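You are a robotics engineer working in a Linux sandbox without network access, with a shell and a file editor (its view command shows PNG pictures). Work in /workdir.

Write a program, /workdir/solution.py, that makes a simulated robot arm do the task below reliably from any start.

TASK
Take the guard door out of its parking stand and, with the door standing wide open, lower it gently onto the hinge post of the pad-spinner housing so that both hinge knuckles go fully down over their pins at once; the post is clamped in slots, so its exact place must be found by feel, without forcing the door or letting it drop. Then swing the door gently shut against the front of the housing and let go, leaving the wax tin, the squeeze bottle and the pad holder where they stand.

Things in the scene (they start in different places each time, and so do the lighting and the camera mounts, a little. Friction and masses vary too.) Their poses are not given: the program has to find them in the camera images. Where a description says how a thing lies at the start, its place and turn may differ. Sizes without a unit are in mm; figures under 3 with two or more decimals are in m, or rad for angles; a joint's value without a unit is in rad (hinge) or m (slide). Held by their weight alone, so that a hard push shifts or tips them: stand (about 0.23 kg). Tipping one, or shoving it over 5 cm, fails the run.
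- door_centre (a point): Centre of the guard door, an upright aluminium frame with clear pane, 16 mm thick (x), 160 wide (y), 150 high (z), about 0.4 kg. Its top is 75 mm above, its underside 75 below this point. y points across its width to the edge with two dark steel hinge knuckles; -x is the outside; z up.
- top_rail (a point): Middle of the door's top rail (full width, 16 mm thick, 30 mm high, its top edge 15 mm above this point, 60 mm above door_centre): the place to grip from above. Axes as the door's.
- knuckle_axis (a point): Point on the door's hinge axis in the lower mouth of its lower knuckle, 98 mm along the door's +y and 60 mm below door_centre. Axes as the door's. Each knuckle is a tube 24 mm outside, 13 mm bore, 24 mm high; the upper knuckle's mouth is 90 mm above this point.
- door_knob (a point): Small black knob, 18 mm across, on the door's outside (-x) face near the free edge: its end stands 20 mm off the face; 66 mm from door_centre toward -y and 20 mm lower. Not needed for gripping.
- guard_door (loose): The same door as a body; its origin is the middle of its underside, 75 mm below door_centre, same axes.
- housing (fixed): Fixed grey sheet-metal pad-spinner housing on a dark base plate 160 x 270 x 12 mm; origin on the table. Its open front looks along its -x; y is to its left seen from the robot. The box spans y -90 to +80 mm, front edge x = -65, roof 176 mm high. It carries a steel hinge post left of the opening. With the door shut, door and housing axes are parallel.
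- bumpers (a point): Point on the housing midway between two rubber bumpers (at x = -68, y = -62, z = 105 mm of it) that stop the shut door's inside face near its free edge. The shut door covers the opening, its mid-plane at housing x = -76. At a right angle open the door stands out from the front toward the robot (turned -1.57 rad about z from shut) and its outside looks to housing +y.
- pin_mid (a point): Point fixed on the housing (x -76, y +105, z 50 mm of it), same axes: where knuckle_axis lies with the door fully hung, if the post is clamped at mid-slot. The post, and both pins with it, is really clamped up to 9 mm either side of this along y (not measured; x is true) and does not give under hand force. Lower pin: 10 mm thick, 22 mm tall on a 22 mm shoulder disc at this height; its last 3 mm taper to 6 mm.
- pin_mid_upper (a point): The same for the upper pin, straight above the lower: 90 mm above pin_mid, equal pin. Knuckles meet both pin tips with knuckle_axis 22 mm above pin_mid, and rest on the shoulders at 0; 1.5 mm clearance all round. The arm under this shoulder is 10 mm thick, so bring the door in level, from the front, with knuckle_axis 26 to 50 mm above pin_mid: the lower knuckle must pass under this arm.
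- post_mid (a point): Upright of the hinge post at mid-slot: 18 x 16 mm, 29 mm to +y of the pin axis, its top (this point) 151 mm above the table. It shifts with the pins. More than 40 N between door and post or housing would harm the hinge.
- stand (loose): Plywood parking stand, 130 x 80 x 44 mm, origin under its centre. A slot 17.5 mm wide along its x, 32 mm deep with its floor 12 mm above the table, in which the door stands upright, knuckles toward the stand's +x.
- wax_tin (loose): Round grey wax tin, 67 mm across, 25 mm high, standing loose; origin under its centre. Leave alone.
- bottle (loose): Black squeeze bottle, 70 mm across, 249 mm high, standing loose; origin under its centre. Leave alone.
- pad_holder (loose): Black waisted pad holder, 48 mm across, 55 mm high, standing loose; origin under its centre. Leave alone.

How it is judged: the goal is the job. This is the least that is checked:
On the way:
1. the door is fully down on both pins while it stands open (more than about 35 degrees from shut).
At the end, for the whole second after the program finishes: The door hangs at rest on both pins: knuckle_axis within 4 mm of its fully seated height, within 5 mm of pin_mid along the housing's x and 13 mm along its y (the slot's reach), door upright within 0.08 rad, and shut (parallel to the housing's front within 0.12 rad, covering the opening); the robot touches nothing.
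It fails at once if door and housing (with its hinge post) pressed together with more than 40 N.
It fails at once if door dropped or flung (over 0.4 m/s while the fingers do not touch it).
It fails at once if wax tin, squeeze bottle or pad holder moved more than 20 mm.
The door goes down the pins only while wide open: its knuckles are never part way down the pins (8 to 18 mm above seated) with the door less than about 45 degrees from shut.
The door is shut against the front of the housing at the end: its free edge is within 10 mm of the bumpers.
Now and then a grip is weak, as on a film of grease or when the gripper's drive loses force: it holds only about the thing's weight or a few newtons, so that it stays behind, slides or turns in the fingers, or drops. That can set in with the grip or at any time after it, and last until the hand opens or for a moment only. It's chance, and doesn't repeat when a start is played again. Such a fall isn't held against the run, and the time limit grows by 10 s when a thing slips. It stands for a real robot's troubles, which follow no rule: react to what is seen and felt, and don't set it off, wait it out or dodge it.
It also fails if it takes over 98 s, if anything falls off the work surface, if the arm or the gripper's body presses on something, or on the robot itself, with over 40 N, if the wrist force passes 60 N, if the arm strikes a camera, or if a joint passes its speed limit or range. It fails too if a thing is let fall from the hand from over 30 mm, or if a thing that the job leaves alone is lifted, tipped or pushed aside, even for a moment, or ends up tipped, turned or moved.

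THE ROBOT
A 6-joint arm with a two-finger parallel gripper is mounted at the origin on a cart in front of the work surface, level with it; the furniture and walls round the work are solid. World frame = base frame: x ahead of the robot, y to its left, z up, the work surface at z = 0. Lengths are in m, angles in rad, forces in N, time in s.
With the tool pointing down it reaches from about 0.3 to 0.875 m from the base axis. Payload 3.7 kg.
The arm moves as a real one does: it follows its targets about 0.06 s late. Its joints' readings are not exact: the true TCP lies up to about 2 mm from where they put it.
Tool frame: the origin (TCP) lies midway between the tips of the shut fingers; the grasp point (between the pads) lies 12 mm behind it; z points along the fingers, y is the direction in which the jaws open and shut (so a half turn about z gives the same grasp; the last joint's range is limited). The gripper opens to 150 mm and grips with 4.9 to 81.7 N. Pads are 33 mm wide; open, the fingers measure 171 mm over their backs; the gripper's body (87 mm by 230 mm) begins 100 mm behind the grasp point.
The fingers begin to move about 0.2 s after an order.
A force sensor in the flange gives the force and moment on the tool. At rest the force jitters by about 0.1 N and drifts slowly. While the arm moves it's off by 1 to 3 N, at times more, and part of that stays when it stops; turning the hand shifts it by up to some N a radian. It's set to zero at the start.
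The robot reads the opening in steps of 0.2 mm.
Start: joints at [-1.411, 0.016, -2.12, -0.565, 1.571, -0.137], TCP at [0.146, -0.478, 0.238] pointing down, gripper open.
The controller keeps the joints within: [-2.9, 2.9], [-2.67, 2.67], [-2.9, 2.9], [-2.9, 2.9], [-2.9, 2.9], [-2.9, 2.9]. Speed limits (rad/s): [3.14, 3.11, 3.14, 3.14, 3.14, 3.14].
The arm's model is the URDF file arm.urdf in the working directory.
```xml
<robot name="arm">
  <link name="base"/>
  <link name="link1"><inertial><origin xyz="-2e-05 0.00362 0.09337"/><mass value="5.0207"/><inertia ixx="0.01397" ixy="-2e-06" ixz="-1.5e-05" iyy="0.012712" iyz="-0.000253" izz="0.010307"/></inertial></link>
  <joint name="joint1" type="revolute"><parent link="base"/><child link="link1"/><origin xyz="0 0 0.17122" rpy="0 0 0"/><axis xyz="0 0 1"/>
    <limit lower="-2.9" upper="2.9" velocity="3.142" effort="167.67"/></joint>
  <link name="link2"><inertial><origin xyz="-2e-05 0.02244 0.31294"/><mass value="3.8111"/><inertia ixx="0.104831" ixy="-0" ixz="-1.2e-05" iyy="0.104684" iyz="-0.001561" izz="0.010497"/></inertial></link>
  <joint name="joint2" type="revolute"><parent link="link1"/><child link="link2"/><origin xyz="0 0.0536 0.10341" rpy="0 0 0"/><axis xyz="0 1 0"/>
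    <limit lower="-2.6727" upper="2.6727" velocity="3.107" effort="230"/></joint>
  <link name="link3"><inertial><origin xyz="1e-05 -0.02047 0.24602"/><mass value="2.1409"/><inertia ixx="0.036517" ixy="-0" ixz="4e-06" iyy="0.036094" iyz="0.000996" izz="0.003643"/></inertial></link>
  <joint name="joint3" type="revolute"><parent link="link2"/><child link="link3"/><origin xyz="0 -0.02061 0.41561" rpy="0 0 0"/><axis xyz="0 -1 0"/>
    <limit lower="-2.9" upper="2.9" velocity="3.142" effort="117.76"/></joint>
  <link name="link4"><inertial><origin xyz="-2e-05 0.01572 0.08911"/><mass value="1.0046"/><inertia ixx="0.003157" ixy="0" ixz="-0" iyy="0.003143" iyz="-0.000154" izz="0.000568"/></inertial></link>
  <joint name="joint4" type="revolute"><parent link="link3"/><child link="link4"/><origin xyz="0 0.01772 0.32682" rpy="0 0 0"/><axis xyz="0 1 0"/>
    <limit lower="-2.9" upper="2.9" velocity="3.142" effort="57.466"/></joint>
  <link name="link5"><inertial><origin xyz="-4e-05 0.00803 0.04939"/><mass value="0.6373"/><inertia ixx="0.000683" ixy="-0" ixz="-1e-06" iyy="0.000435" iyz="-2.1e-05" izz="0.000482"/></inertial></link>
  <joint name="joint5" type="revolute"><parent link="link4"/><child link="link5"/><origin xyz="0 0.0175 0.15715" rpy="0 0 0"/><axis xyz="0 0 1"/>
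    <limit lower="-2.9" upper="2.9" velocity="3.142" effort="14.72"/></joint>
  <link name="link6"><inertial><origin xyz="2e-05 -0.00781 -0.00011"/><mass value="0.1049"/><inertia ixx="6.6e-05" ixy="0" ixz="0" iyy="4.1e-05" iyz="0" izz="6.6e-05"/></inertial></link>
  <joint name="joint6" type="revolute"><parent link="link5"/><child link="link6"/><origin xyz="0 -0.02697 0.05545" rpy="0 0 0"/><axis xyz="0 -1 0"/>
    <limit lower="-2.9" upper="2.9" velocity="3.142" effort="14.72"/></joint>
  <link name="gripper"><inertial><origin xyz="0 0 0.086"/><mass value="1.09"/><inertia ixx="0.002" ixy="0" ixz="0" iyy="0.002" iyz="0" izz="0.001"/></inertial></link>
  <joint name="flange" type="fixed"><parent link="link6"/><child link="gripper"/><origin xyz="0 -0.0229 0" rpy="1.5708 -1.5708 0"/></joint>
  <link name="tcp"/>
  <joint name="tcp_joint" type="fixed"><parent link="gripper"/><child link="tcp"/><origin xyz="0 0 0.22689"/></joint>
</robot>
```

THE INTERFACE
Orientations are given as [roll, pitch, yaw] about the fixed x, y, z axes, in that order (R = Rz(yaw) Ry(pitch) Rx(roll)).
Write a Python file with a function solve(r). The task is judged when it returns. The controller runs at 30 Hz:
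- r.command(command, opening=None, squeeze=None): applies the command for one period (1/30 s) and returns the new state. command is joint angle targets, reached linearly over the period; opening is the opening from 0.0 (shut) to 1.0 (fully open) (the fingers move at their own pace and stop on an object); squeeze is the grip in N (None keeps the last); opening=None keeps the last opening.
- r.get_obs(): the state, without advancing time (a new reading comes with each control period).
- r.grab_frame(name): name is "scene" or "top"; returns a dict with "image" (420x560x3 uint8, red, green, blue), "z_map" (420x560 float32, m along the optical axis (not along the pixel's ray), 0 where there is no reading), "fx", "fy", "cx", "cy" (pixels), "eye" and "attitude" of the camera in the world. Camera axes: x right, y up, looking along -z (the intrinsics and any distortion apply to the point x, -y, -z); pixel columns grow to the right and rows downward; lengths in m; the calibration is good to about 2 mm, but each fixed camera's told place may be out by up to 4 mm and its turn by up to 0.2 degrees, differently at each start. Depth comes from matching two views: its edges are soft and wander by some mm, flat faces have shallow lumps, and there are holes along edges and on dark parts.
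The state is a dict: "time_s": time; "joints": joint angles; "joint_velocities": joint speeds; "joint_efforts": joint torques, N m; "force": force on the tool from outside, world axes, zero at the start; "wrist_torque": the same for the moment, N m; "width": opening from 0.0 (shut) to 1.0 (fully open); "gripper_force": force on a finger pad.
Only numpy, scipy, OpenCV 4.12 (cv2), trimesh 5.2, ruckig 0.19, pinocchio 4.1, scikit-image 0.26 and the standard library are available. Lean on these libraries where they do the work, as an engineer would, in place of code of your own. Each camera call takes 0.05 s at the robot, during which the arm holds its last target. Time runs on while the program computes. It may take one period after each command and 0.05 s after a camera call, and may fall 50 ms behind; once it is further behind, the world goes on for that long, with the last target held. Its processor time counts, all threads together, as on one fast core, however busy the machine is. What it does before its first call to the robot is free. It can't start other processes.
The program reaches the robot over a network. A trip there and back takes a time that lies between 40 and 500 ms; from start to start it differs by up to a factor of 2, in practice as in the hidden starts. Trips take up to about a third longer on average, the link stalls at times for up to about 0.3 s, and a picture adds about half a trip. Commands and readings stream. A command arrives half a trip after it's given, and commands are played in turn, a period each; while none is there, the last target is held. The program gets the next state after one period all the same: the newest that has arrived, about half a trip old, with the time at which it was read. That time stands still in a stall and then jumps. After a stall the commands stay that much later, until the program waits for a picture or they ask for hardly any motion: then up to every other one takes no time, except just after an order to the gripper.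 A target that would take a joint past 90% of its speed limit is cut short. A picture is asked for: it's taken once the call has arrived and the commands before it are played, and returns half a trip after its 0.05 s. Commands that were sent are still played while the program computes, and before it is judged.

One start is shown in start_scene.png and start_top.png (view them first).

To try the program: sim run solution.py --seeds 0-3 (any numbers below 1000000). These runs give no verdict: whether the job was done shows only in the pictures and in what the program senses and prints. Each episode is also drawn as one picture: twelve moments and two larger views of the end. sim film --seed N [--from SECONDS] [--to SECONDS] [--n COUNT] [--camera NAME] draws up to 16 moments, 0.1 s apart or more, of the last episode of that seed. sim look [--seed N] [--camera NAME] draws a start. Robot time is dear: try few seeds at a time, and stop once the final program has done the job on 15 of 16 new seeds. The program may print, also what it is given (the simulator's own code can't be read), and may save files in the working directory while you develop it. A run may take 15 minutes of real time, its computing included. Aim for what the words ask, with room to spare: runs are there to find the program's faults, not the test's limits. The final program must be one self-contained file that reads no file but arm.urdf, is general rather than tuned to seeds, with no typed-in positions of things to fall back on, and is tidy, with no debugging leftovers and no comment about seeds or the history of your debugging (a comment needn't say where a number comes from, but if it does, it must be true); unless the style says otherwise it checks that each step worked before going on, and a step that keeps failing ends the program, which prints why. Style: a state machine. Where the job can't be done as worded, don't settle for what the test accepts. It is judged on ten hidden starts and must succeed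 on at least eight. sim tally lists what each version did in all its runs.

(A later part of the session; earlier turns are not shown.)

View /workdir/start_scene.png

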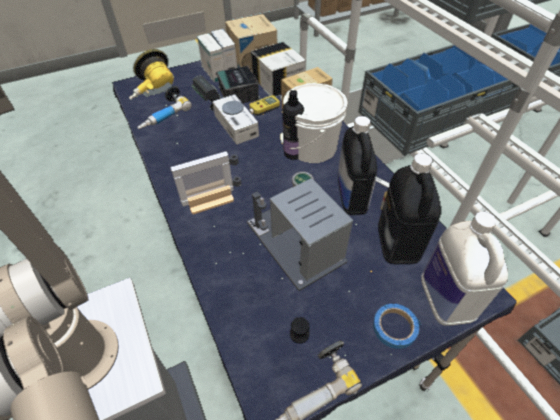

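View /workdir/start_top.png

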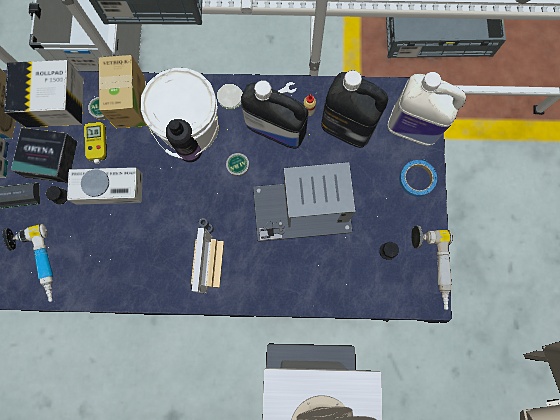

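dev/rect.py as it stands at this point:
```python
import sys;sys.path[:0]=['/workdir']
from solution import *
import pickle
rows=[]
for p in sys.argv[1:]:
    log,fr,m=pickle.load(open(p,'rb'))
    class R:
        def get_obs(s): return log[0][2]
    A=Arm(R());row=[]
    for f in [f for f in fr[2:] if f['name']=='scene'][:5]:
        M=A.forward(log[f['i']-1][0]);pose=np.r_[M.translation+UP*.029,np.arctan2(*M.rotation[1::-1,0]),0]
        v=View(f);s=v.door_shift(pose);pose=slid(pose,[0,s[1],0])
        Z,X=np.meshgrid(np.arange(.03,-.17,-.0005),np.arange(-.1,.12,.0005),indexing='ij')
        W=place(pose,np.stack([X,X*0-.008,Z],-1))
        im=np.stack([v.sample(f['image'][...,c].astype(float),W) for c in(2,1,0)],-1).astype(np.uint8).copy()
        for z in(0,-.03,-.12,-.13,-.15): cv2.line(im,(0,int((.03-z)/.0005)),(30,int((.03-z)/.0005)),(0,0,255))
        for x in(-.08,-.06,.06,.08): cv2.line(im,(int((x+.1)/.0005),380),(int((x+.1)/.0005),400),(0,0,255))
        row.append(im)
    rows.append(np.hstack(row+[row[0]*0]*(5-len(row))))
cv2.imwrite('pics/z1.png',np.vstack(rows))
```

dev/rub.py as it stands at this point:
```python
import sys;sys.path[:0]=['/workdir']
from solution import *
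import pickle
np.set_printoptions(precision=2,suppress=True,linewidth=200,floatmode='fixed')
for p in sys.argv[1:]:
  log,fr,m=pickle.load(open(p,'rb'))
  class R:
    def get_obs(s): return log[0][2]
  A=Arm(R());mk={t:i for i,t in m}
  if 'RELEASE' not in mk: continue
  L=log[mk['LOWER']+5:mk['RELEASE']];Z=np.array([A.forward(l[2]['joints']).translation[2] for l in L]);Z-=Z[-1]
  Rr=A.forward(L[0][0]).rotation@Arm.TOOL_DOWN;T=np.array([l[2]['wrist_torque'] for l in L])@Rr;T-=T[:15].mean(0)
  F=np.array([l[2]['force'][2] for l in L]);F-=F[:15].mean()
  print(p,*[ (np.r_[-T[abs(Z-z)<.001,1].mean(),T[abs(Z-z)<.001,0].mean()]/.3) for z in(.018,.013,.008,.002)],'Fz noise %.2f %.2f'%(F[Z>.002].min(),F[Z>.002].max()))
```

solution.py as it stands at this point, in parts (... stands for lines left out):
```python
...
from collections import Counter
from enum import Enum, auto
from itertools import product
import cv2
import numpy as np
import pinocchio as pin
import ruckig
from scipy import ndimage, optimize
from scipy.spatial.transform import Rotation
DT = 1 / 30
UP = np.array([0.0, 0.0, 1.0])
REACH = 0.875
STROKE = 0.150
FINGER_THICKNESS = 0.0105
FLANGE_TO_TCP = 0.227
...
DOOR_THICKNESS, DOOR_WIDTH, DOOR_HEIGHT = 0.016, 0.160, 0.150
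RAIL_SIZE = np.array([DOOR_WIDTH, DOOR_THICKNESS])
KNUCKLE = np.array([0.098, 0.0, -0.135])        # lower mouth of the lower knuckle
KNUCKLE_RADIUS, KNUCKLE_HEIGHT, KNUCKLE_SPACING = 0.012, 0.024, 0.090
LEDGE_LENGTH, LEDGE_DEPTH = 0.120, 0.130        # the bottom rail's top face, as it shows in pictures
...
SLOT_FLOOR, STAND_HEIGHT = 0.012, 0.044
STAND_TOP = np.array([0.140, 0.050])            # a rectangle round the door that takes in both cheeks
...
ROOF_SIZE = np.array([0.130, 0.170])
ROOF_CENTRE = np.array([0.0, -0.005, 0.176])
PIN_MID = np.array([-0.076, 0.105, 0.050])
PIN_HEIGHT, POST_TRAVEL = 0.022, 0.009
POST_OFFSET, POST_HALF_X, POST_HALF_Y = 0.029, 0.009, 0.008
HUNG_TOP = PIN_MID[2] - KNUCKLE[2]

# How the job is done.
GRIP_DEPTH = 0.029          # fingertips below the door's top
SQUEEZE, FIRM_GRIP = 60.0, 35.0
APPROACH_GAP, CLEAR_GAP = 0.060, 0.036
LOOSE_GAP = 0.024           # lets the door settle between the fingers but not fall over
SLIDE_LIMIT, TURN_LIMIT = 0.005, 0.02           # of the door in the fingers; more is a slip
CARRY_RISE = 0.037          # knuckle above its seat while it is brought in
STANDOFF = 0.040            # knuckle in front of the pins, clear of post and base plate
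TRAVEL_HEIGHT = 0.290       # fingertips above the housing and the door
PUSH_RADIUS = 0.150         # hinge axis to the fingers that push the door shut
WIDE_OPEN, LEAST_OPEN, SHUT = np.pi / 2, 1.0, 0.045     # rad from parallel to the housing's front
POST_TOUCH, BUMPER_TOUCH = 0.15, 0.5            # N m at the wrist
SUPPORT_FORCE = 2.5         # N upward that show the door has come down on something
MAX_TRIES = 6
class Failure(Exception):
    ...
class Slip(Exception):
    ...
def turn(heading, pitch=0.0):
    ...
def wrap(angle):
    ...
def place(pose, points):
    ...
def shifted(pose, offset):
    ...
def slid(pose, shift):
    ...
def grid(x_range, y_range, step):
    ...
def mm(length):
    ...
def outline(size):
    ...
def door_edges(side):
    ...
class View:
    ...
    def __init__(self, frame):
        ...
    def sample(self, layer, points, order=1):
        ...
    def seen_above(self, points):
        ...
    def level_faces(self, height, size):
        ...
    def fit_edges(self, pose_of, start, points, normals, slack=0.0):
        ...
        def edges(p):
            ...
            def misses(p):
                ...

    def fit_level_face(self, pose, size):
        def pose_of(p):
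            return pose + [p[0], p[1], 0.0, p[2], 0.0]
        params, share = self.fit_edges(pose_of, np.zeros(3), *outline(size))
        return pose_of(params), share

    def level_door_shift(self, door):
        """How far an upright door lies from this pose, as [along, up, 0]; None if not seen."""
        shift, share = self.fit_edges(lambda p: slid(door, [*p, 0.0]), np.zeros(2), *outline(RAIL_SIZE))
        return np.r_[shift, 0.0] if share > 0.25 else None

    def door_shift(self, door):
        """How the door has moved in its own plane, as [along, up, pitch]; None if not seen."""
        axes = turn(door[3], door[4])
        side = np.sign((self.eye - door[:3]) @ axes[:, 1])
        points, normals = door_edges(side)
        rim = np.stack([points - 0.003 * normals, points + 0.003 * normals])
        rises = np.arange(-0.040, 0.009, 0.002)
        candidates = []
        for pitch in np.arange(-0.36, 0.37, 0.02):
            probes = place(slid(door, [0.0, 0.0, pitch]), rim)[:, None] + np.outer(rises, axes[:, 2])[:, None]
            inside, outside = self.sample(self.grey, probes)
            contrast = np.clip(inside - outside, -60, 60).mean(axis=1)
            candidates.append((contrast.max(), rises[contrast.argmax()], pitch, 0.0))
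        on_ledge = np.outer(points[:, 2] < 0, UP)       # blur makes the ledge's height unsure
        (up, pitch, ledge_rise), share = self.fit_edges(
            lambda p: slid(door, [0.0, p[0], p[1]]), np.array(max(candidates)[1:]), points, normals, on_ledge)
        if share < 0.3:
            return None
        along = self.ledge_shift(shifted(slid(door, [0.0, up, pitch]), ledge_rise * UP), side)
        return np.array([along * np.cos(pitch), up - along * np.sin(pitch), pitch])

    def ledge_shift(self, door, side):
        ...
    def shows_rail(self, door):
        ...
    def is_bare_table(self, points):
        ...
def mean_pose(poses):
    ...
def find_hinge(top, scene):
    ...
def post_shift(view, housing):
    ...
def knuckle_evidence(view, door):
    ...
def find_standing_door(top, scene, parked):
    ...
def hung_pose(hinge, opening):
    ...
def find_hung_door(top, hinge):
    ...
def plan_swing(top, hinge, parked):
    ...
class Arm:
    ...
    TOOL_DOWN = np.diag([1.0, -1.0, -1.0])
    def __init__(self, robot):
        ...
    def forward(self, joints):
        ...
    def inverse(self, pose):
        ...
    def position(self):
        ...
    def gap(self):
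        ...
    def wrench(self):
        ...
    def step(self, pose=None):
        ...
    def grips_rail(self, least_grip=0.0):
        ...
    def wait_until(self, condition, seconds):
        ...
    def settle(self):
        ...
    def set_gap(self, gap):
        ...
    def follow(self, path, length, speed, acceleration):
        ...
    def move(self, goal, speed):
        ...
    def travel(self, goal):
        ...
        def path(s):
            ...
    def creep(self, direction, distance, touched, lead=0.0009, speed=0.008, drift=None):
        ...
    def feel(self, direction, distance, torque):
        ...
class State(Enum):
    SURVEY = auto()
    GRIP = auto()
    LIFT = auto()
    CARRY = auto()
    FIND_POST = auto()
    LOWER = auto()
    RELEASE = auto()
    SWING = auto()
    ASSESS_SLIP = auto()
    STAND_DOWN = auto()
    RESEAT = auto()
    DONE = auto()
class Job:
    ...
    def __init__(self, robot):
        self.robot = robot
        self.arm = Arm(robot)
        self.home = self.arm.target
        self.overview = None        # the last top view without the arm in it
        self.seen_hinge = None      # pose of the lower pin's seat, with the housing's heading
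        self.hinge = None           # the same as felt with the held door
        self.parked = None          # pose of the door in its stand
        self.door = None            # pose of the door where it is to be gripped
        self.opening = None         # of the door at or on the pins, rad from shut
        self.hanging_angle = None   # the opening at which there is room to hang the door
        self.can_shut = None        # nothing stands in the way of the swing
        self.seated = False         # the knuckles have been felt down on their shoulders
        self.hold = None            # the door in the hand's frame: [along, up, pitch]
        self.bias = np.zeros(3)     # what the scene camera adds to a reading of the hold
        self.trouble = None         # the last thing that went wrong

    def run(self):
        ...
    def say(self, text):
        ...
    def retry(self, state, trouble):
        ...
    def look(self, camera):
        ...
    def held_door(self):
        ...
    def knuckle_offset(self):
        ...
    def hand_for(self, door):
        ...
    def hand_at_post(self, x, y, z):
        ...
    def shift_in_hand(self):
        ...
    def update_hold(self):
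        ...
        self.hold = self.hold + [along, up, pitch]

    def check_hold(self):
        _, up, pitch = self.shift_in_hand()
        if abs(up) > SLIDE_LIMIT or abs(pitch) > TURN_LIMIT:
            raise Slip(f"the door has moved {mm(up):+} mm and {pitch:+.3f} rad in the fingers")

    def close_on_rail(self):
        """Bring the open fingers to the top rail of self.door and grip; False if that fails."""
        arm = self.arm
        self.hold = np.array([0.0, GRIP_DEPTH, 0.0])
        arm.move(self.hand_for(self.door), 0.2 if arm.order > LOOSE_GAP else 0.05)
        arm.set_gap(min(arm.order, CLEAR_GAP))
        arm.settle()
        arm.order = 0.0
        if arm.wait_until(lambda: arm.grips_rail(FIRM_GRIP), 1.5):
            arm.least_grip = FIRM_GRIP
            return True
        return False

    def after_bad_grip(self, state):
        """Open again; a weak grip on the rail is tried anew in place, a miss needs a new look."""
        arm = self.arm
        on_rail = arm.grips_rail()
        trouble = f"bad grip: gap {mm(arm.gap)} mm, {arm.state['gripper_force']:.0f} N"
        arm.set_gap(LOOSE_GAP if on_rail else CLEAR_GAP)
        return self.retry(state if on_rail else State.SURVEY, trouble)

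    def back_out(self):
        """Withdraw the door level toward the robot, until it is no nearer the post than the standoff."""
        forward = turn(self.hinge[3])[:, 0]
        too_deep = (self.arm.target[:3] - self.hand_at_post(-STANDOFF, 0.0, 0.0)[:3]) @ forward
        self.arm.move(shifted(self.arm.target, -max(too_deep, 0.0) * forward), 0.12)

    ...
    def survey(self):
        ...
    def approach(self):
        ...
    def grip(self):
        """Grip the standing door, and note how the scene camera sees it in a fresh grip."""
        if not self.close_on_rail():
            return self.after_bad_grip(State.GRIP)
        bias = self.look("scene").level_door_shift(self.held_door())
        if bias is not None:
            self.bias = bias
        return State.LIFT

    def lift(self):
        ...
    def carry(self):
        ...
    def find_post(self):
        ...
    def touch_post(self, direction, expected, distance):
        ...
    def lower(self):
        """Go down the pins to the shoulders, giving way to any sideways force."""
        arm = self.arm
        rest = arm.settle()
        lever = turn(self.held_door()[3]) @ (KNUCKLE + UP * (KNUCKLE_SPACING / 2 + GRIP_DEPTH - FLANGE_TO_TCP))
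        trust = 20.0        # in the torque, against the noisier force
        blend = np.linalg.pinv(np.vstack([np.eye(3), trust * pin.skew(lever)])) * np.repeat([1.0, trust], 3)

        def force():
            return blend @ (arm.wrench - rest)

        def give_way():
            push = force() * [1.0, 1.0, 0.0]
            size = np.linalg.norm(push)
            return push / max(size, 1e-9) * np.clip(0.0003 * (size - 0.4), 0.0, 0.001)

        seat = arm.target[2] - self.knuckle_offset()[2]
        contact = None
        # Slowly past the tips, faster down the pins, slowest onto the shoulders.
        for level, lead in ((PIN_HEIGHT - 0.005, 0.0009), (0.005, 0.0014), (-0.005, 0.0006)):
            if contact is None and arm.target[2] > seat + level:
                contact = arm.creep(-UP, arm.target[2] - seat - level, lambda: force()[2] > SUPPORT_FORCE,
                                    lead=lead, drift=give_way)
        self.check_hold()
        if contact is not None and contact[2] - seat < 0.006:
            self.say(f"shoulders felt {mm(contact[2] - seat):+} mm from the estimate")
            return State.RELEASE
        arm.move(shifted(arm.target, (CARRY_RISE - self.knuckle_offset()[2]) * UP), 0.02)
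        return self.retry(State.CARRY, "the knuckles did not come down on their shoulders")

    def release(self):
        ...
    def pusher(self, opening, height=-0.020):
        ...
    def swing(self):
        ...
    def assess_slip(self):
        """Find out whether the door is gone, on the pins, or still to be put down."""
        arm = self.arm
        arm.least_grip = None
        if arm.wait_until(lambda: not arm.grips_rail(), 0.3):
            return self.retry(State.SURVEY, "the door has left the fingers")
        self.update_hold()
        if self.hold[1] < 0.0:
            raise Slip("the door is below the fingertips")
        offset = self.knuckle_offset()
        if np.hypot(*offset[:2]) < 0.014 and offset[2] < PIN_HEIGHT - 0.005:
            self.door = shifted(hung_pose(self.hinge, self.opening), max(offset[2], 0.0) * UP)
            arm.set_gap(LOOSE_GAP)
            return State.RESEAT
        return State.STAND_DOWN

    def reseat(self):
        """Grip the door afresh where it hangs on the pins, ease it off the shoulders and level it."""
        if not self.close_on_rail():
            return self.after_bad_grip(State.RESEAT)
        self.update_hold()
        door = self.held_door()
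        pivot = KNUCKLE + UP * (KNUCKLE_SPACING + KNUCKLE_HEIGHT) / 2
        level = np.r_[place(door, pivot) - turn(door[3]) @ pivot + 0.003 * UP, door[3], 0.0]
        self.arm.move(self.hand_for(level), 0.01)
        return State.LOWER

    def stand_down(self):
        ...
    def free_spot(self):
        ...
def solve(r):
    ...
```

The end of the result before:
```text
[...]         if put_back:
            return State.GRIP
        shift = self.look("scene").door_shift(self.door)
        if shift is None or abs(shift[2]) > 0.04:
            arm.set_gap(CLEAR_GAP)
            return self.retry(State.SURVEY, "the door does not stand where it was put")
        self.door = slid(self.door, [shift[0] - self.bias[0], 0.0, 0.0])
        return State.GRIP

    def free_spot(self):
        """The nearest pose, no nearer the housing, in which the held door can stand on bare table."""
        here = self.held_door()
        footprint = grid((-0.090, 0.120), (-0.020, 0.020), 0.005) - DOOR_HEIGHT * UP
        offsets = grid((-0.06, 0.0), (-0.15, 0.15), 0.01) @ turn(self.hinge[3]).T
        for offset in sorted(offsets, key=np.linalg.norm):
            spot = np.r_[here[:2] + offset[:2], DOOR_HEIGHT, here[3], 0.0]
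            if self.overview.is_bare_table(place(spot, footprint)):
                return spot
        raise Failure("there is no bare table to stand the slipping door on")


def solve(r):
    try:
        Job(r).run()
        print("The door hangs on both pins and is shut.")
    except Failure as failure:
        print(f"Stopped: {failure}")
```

```bash
cd /workdir; sim run solution.py --seeds 200-207 | grep -vE "s  (GRIP|LIFT|CARRY|FIND_POST|LOWER|RELEASE|SWING|SURVEY)$|printed"
```

```text
seed 200: ran (56.23 s, 0.17 s of it while the program computed)
  peaks (forces smoothed over 0.04 s; joint_speed as a share of its limit): {'wrist_N': 10.56, 'joint_speed': 0.36}
      0.6 s  there is room to hang the door 90 degrees open
     15.1 s  post felt -0.7 mm from the estimate
     22.6 s  post felt +2.5 mm from the estimate
     35.5 s  shoulders felt +0.0 mm from the estimate
     49.3 s  bumpers felt -1.9 mm from the estimate
     54.8 s  the door hangs 1.6 degrees open
    The door hangs on both pins and is shut.
seed 201: ran (52.84 s, 0.19 s of it while the program computed)
  peaks (forces smoothed over 0.04 s; joint_speed as a share of its limit): {'wrist_N': 12.48, 'joint_speed': 0.36}
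      0.6 s  there is room to hang the door 90 degrees open
     15.7 s  post felt +1.0 mm from the estimate
     21.8 s  post felt +0.5 mm from the estimate
     32.6 s  shoulders felt +0.1 mm from the estimate
     45.9 s  bumpers felt -2.0 mm from the estimate
     51.4 s  the door hangs 1.3 degrees open
    The door hangs on both pins and is shut.
seed 202: ran (59.21 s, 0.17 s of it while the program computed)
  peaks (forces smoothed over 0.04 s; joint_speed as a share of its limit): {'wrist_N': 11.09, 'joint_speed': 0.36}
      0.8 s  there is room to hang the door 90 degrees open
     18.5 s  post felt +2.3 mm from the estimate
     26.0 s  post felt +3.1 mm from the estimate
     38.0 s  shoulders felt +0.6 mm from the estimate
     52.2 s  bumpers felt -1.1 mm from the estimate
     57.8 s  the door hangs 1.0 degrees open
    The door hangs on both pins and is shut.
seed 203: ran (54.3 s, 0.17 s of it while the program computed)
  peaks (forces smoothed over 0.04 s; joint_speed as a share of its limit): {'wrist_N': 9.95, 'joint_speed': 0.36}
      0.7 s  there is room to hang the door 90 degrees open
     16.1 s  post felt +0.3 mm from the estimate
     22.3 s  post felt -0.3 mm from the estimate
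     34.1 s  shoulders felt +0.0 mm from the estimate
     47.5 s  bumpers felt -2.4 mm from the estimate
     52.9 s  the door hangs 1.3 degrees open
    The door hangs on both pins and is shut.
seed 204: ran (48.75 s, 0.17 s of it while the program computed)
  peaks (forces smoothed over 0.04 s; joint_speed as a share of its limit): {'wrist_N': 8.8, 'joint_speed': 0.36}
      0.5 s  there is room to hang the door 90 degrees open
     13.9 s  post felt -1.5 mm from the estimate
     21.5 s  post felt +6.0 mm from the estimate
     29.7 s  shoulders felt +3.9 mm from the estimate
     42.2 s  bumpers felt -2.5 mm from the estimate
     47.3 s  the door hangs 1.0 degrees open
    The door hangs on both pins and is shut.
seed 205: ran (47.72 s, 0.17 s of it while the program computed)
  peaks (forces smoothed over 0.04 s; joint_speed as a share of its limit): {'wrist_N': 11.14, 'joint_speed': 0.36}
      0.4 s  there is room to hang the door 90 degrees open
     14.4 s  post felt -0.6 mm from the estimate
     20.0 s  post felt +1.5 mm from the estimate
     28.9 s  shoulders felt +0.1 mm from the estimate
     41.3 s  bumpers felt +0.0 mm from the estimate
     46.3 s  the door hangs 1.2 degrees open
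    The door hangs on both pins and is shut.
seed 206: ran (56.89 s, 0.2 s of it while the program computed)
  peaks (forces smoothed over 0.04 s; joint_speed as a share of its limit): {'wrist_N': 12.54, 'joint_speed': 0.36}
      0.7 s  there is room to hang the door 90 degrees open
     16.7 s  post felt -0.6 mm from the estimate
     23.7 s  post felt +2.4 mm from the estimate
     35.6 s  shoulders felt +0.3 mm from the estimate
     50.0 s  bumpers felt +0.7 mm from the estimate
     55.5 s  the door hangs 1.3 degrees open
    The door hangs on both pins and is shut.
seed 207: ran (60.62 s, 0.17 s of it while the program computed)
  peaks (forces smoothed over 0.04 s; joint_speed as a share of its limit): {'wrist_N': 10.32, 'joint_speed': 0.36}
      0.7 s  there is room to hang the door 90 degrees open
     18.0 s  post felt +1.4 mm from the estimate
     25.5 s  post felt +3.5 mm from the estimate
     37.9 s  shoulders felt +0.3 mm from the estimate
     53.6 s  bumpers felt +2.5 mm from the estimate
     59.2 s  the door hangs 1.2 degrees open
    The door hangs on both pins and is shut.
seed 200 drawn, picture: /workdir/pics/film_44_200.png
seed 201 drawn, picture: /workdir/pics/film_44_201.png
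seed 202 drawn, picture: /workdir/pics/film_44_202.png
seed 203 drawn, picture: /workdir/pics/film_44_203.png
seed 204 drawn, picture: /workdir/pics/film_44_204.png
seed 205 drawn, picture: /workdir/pics/film_44_205.png
seed 206 drawn, picture: /workdir/pics/film_44_206.png
seed 207 drawn, picture: /workdir/pics/film_44_207.png
8 run
```

```bash
cd /workdir; cat > dev/run2.py <<'E'
exec(open('/workdir/dev/run.py').read())
f=solution.Job.shift_in_hand
def g(s):
    x=f(s);print('   in hand',solution.mm(x),'bias',solution.mm(s.bias));return x
solution.Job.shift_in_hand=g
E
sim run dev/run2.py --seeds 204 | tee /tmp/o; F=$(grep -o 'data/r_[0-9]*.pkl' /tmp/o); python dev/plot.py $F 150 950; python dev/rect.py $F; python dev/rub.py $F
```

View /workdir/pics/plot.png

View /workdir/pics/z1.png

```text
seed 204: ran (49.83 s, 0.24 s of it while the program computed)
  peaks (forces smoothed over 0.04 s; joint_speed as a share of its limit): {'wrist_N': 9.61, 'joint_speed': 0.36}
  printed:
      0.0 s  SURVEY
      0.5 s  there is room to hang the door 90 degrees open
      3.9 s  GRIP
      7.1 s  LIFT
       in hand [1.9 0.1 1.4] bias [ 1.6 -5.6  0. ]
      8.8 s  CARRY
       in hand [-0.6 -0.4  1.6] bias [ 1.6 -5.6  0. ]
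     11.4 s  FIND_POST
     13.7 s  post felt -2.4 mm from the estimate
     20.5 s  post felt +3.4 mm from the estimate
       in hand [ 0.9 -0.9  2. ] bias [ 1.6 -5.6  0. ]
     21.5 s  LOWER
       in hand [-0.1 -0.8 -4.2] bias [ 1.6 -5.6  0. ]
     30.5 s  shoulders felt -0.1 mm from the estimate
     30.5 s  RELEASE
     32.1 s  SWING
     43.1 s  bumpers felt -2.6 mm from the estimate
     44.0 s  SURVEY
     48.4 s  the door hangs 1.0 degrees open
    The door hangs on both pins and is shut.
    saved /workdir/data/r_31275.pkl
seed 204 drawn, picture: /workdir/pics/film_45_204.png
1 run
[(0, 'SURVEY'), (97, 'GRIP'), (182, 'LIFT'), (221, 'CARRY'), (290, 'FIND_POST'), (583, 'LOWER'), (844, 'RELEASE'), (891, 'SWING'), (1250, 'SURVEY')] 1357
data/r_31275.pkl [ 0.01 -0.08] [-0.02 -0.03] [-0.17  0.16] [-0.37  0.49] Fz noise -0.80 0.49
```

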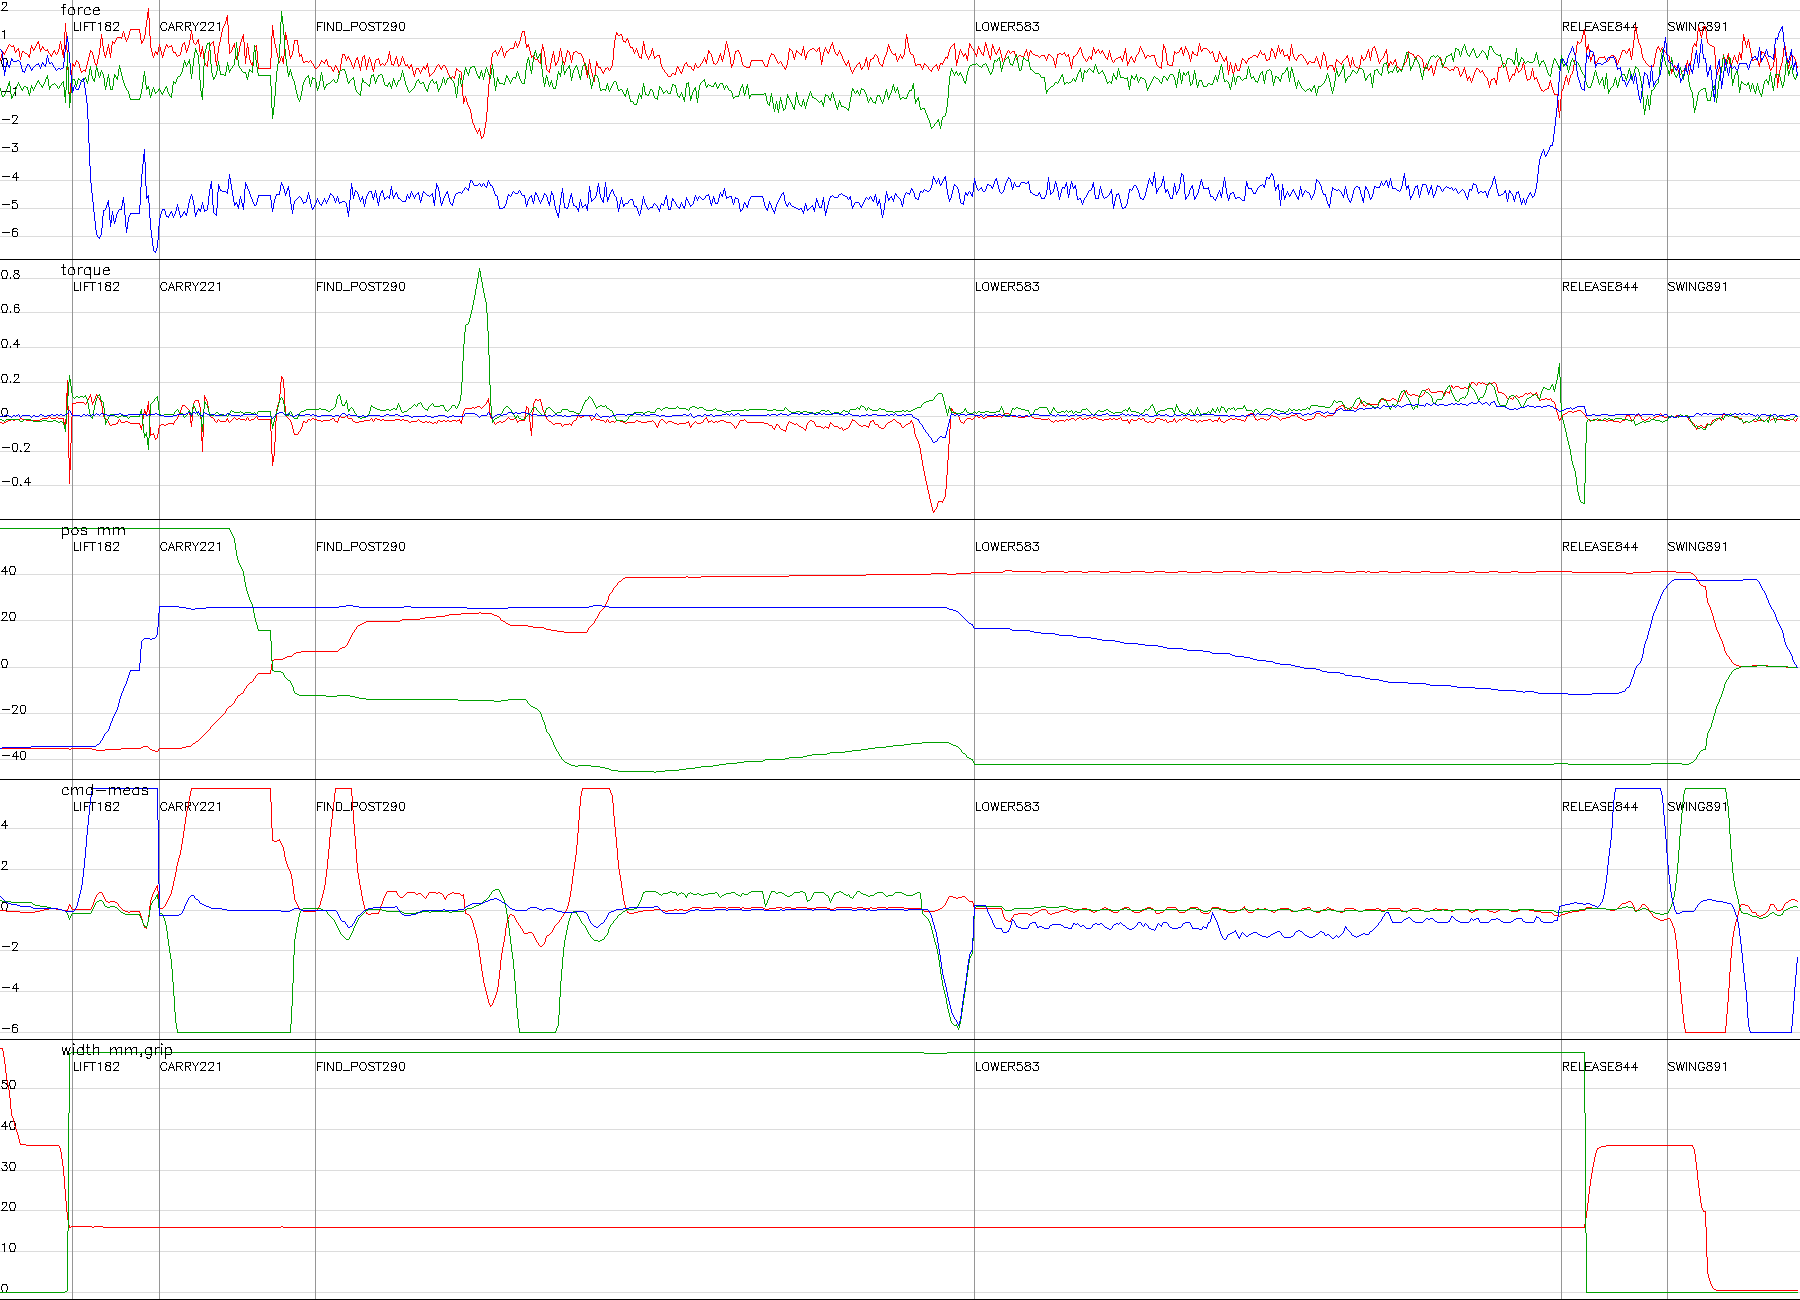

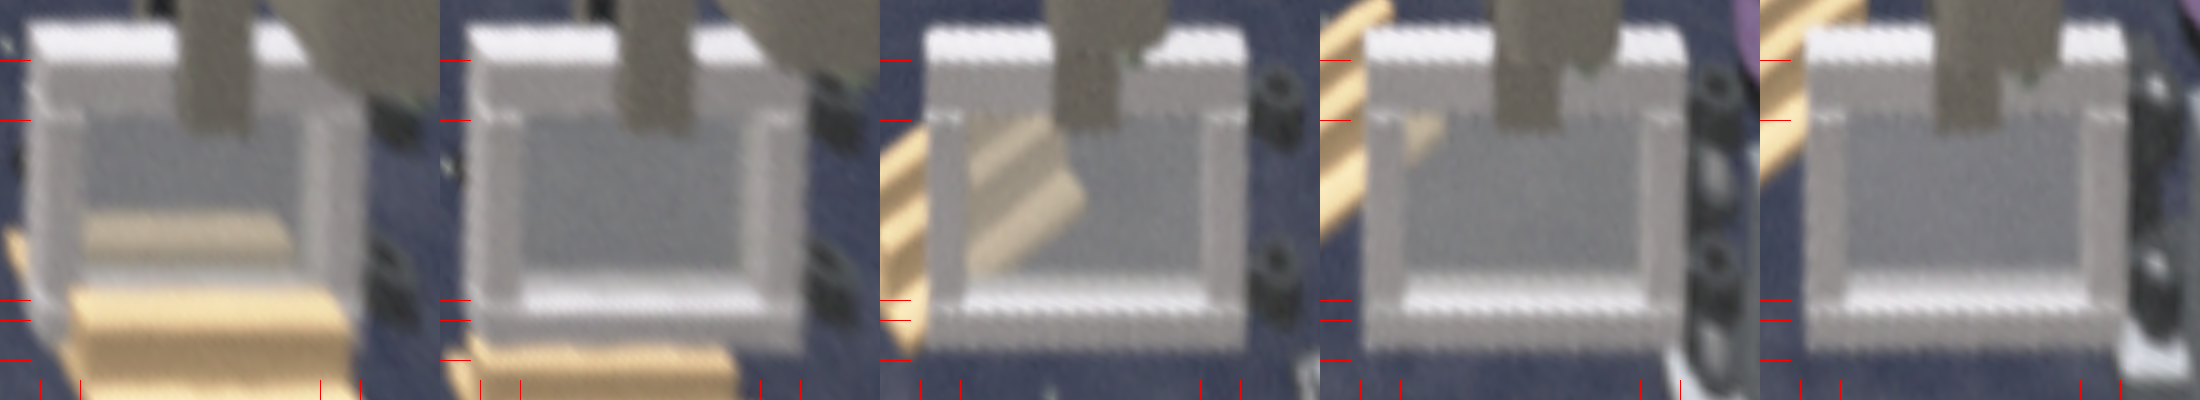

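```bash
cd /workdir; python - <<'E'
exec(open('dev/ed.py').read())
between('    def level_door_shift','    def door_shift','''    def rail_shift(self, door, direction):
        """How far a level door lies from this pose along itself and along `direction`; None if not seen."""
        axes = np.array([turn(door[3])[:, 0], direction])
        shift, share = self.fit_edges(lambda p: shifted(door, p @ axes), np.zeros(2), *outline(RAIL_SIZE))
        return shift if share > 0.25 else None

''')
between('    def close_on_rail','    def after_bad_grip','''    def straddle_rail(self):
        """Bring the open fingers to either side of the top rail of self.door."""
        arm = self.arm
        self.hold = np.array([0.0, GRIP_DEPTH, 0.0])
        arm.move(self.hand_for(self.door), 0.2 if arm.order > LOOSE_GAP else 0.05)
        arm.set_gap(min(arm.order, CLEAR_GAP))

    def centre_on_rail(self):
        """Take out the cameras' error across the standing door, which would clamp it leaning.

        Nearly shut fingers tip the rail to their middle; the hand moves back by as much.
        """
        arm = self.arm
        across = turn(self.door[3])[:, 1]
        upright = self.look("scene").rail_shift(self.door, across)
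        arm.follow(lambda s: arm.target, 0.0, 1.0, 1.0)
        for gap in np.arange(arm.order, SNUG_GAP, -0.001):
            arm.order = gap
            arm.step()
        arm.set_gap(SNUG_GAP)
        tipped = self.look("scene").rail_shift(self.door, across)
        if upright is not None and tipped is not None:
            self.say(f"centre {mm(upright - tipped)}")
            self.door = shifted(self.door, np.clip(upright[1] - tipped[1], -0.010, 0.010) * across)
            arm.move(self.hand_for(self.door), 0.02)

    def clamp_rail(self):
        arm = self.arm
        arm.settle()
        arm.order = 0.0
        if arm.wait_until(lambda: arm.grips_rail(FIRM_GRIP), 1.5):
            arm.least_grip = FIRM_GRIP
            return True
        return False

''')
rep('        arm.follow(lambda s: arm.target, 0.0, 1.0, 1.0)\n','')
rep('''        if not self.close_on_rail():
            return self.after_bad_grip(State.GRIP)
        bias = self.look("scene").level_door_shift(self.held_door())
        if bias is not None:
            self.bias = bias
''','''        self.straddle_rail()
        self.centre_on_rail()
        if not self.clamp_rail():
            return self.after_bad_grip(State.GRIP)
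        bias = self.look("scene").rail_shift(self.held_door(), UP)
        if bias is not None:
            self.bias[:2] = bias
        self.height_doubt = 0.002
''')
rep('''        if not self.close_on_rail():
            return self.after_bad_grip(State.RESEAT)
        self.update_hold()
''','''        self.straddle_rail()
        if not self.clamp_rail():
            return self.after_bad_grip(State.RESEAT)
        self.update_hold()
        self.height_doubt = 0.004
''')
rep('''        self.bias = np.zeros(3) ''','''        self.height_doubt = None    # how far the held door may be from its reckoned height
        self.bias = np.zeros(3) ''')
rep('APPROACH_GAP, CLEAR_GAP = 0.060, 0.036','APPROACH_GAP, CLEAR_GAP, SNUG_GAP = 0.060, 0.036, 0.0175')
rep('''        if contact is not None and contact[2] - seat < 0.006:
            self.say(f"shoulders felt {mm(contact[2] - seat):+} mm from the estimate")
            return State.RELEASE
''','''        rise = np.inf if contact is None else contact[2] - seat
        if rise < self.height_doubt:
            self.say(f"shoulders felt {mm(rise):+} mm from the estimate")
            return State.RELEASE
        if rise < PINS_ENTERED:
            self.loosen_on_pins()
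            return self.retry(State.RESEAT, f"the knuckles stuck {mm(rise)} mm above their shoulders")
''')
rep('((PIN_HEIGHT - 0.005, 0.0009)','((PINS_ENTERED, 0.0009)')
rep('''offset[2] < PIN_HEIGHT - 0.005:
            self.door = shifted(hung_pose(self.hinge, self.opening), max(offset[2], 0.0) * UP)
            arm.set_gap(LOOSE_GAP)
''','''offset[2] < PINS_ENTERED:
            self.loosen_on_pins()
''')
rep('''    def back_out(self)''','''    def loosen_on_pins(self):
        self.door = shifted(hung_pose(self.hinge, self.opening), max(self.knuckle_offset()[2], 0.0) * UP)
        self.arm.set_gap(LOOSE_GAP)

    def back_out(self)''')
rep('''STANDOFF = 0.040 ''','''PINS_ENTERED = 0.017        # knuckle above its seat once it is past the pins' tapered tips
STANDOFF = 0.040 ''')
rep('''        if share < 0.3:
            return None
''','''        if share < 0.3:
            return None
        print("   ledge", mm(ledge_rise))
''')
save()
E
sim run dev/run2.py --seeds 204,100,207 | tee /tmp/o | grep -vE "s  (GRIP|LIFT|CARRY|FIND_POST|LOWER|RELEASE|SWING|SURVEY)$|printed"; python dev/rub.py $(grep -o 'data/r_[0-9]*.pkl' /tmp/o)
```

```text
seed 204: ran (52.6 s, 0.23 s of it while the program computed)
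  peaks (forces smoothed over 0.04 s; joint_speed as a share of its limit): {'wrist_N': 9.47, 'joint_speed': 0.36}
      0.5 s  there is room to hang the door 90 degrees open
      7.6 s  centre [0.5 5.6]
       ledge 0.3
       in hand [ 4.7 -0.4  2.3] bias [ 0.8 -5.5  0. ]
       ledge 0.9
       in hand [ 2.7 -0.3  1.8] bias [ 0.8 -5.5  0. ]
     15.9 s  post felt -2.5 mm from the estimate
     23.3 s  post felt +5.8 mm from the estimate
       ledge 0.6
       in hand [ 2.2 -0.6  2.7] bias [ 0.8 -5.5  0. ]
       ledge 0.8
       in hand [ 2.2 -0.3  0.1] bias [ 0.8 -5.5  0. ]
     33.4 s  shoulders felt -0.0 mm from the estimate
     45.9 s  bumpers felt -2.4 mm from the estimate
     51.2 s  the door hangs 0.9 degrees open
    The door hangs on both pins and is shut.
    saved /workdir/data/r_31275.pkl
seed 100: ran (65.21 s, 0.23 s of it while the program computed)
  peaks (forces smoothed over 0.04 s; joint_speed as a share of its limit): {'wrist_N': 11.49, 'joint_speed': 0.36}
      0.5 s  there is room to hang the door 90 degrees open
      7.0 s  centre [-0.   2.5]
       ledge 0.9
       in hand [ 0.8 -5.5 24.8] bias [1.7 1.  0. ]
     10.4 s  slip: the door has moved -5.5 mm and +0.025 rad in the fingers
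     10.4 s  ASSESS_SLIP
       ledge 1.0
       in hand [-0.2 -5.5 24.7] bias [1.7 1.  0. ]
     11.0 s  STAND_DOWN
       ledge 1.0
       in hand [ 1.3  0.  -0.2] bias [1.7 1.  0. ]
       ledge 0.7
     19.5 s  centre [0.1 0. ]
       ledge 1.0
       in hand [-0.6  0.   1.2] bias [0.6 0.8 0. ]
       ledge 0.6
       in hand [-0.1 -0.4  1.9] bias [0.6 0.8 0. ]
     28.8 s  post felt +1.9 mm from the estimate
     35.5 s  post felt +3.9 mm from the estimate
       ledge 0.7
       in hand [-0.6 -0.7  3.8] bias [0.6 0.8 0. ]
       ledge 0.6
       in hand [-0.1 -0.1 -0.5] bias [0.6 0.8 0. ]
     46.2 s  shoulders felt -0.0 mm from the estimate
     58.6 s  bumpers felt -2.7 mm from the estimate
     63.8 s  the door hangs 1.4 degrees open
    The door hangs on both pins and is shut.
    saved /workdir/data/r_30967.pkl
seed 207: ran (64.53 s, 0.23 s of it while the program computed)
  peaks (forces smoothed over 0.04 s; joint_speed as a share of its limit): {'wrist_N': 10.85, 'joint_speed': 0.36}
      0.7 s  there is room to hang the door 90 degrees open
      8.0 s  centre [0.1 3.9]
       ledge -0.2
       in hand [ 0.6 -0.   1.8] bias [ 3.4 -4.3  0. ]
       ledge -1.2
       in hand [-0.9 -1.8  7.1] bias [ 3.4 -4.3  0. ]
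     20.8 s  post felt +1.3 mm from the estimate
     29.2 s  post felt +5.1 mm from the estimate
       ledge -1.2
       in hand [-0.4 -2.5  9.7] bias [ 3.4 -4.3  0. ]
       ledge -1.5
       in hand [ 0.6 -2.5  6.6] bias [ 3.4 -4.3  0. ]
     41.8 s  shoulders felt +0.6 mm from the estimate
     57.6 s  bumpers felt +2.6 mm from the estimate
     63.0 s  the door hangs 1.2 degrees open
    The door hangs on both pins and is shut.
    saved /workdir/data/r_30577.pkl
seed 100 drawn, picture: /workdir/pics/film_48_100.png
seed 204 drawn, picture: /workdir/pics/film_48_204.png
seed 207 drawn, picture: /workdir/pics/film_48_207.png
3 run
data/r_31275.pkl [ 0.09 -0.05] [ 0.03 -0.01] [ 0.06 -0.05] [ 0.08 -0.05] Fz noise -0.69 0.76
data/r_30967.pkl [-0.00 -0.01] [-0.02 -0.02] [-0.02 -0.02] [-0.01 -0.02] Fz noise -0.92 0.51
data/r_30577.pkl [ 0.02 -0.02] [ 0.01 -0.04] [ 0.01 -0.05] [ 0.02 -0.03] Fz noise -0.79 1.07
```

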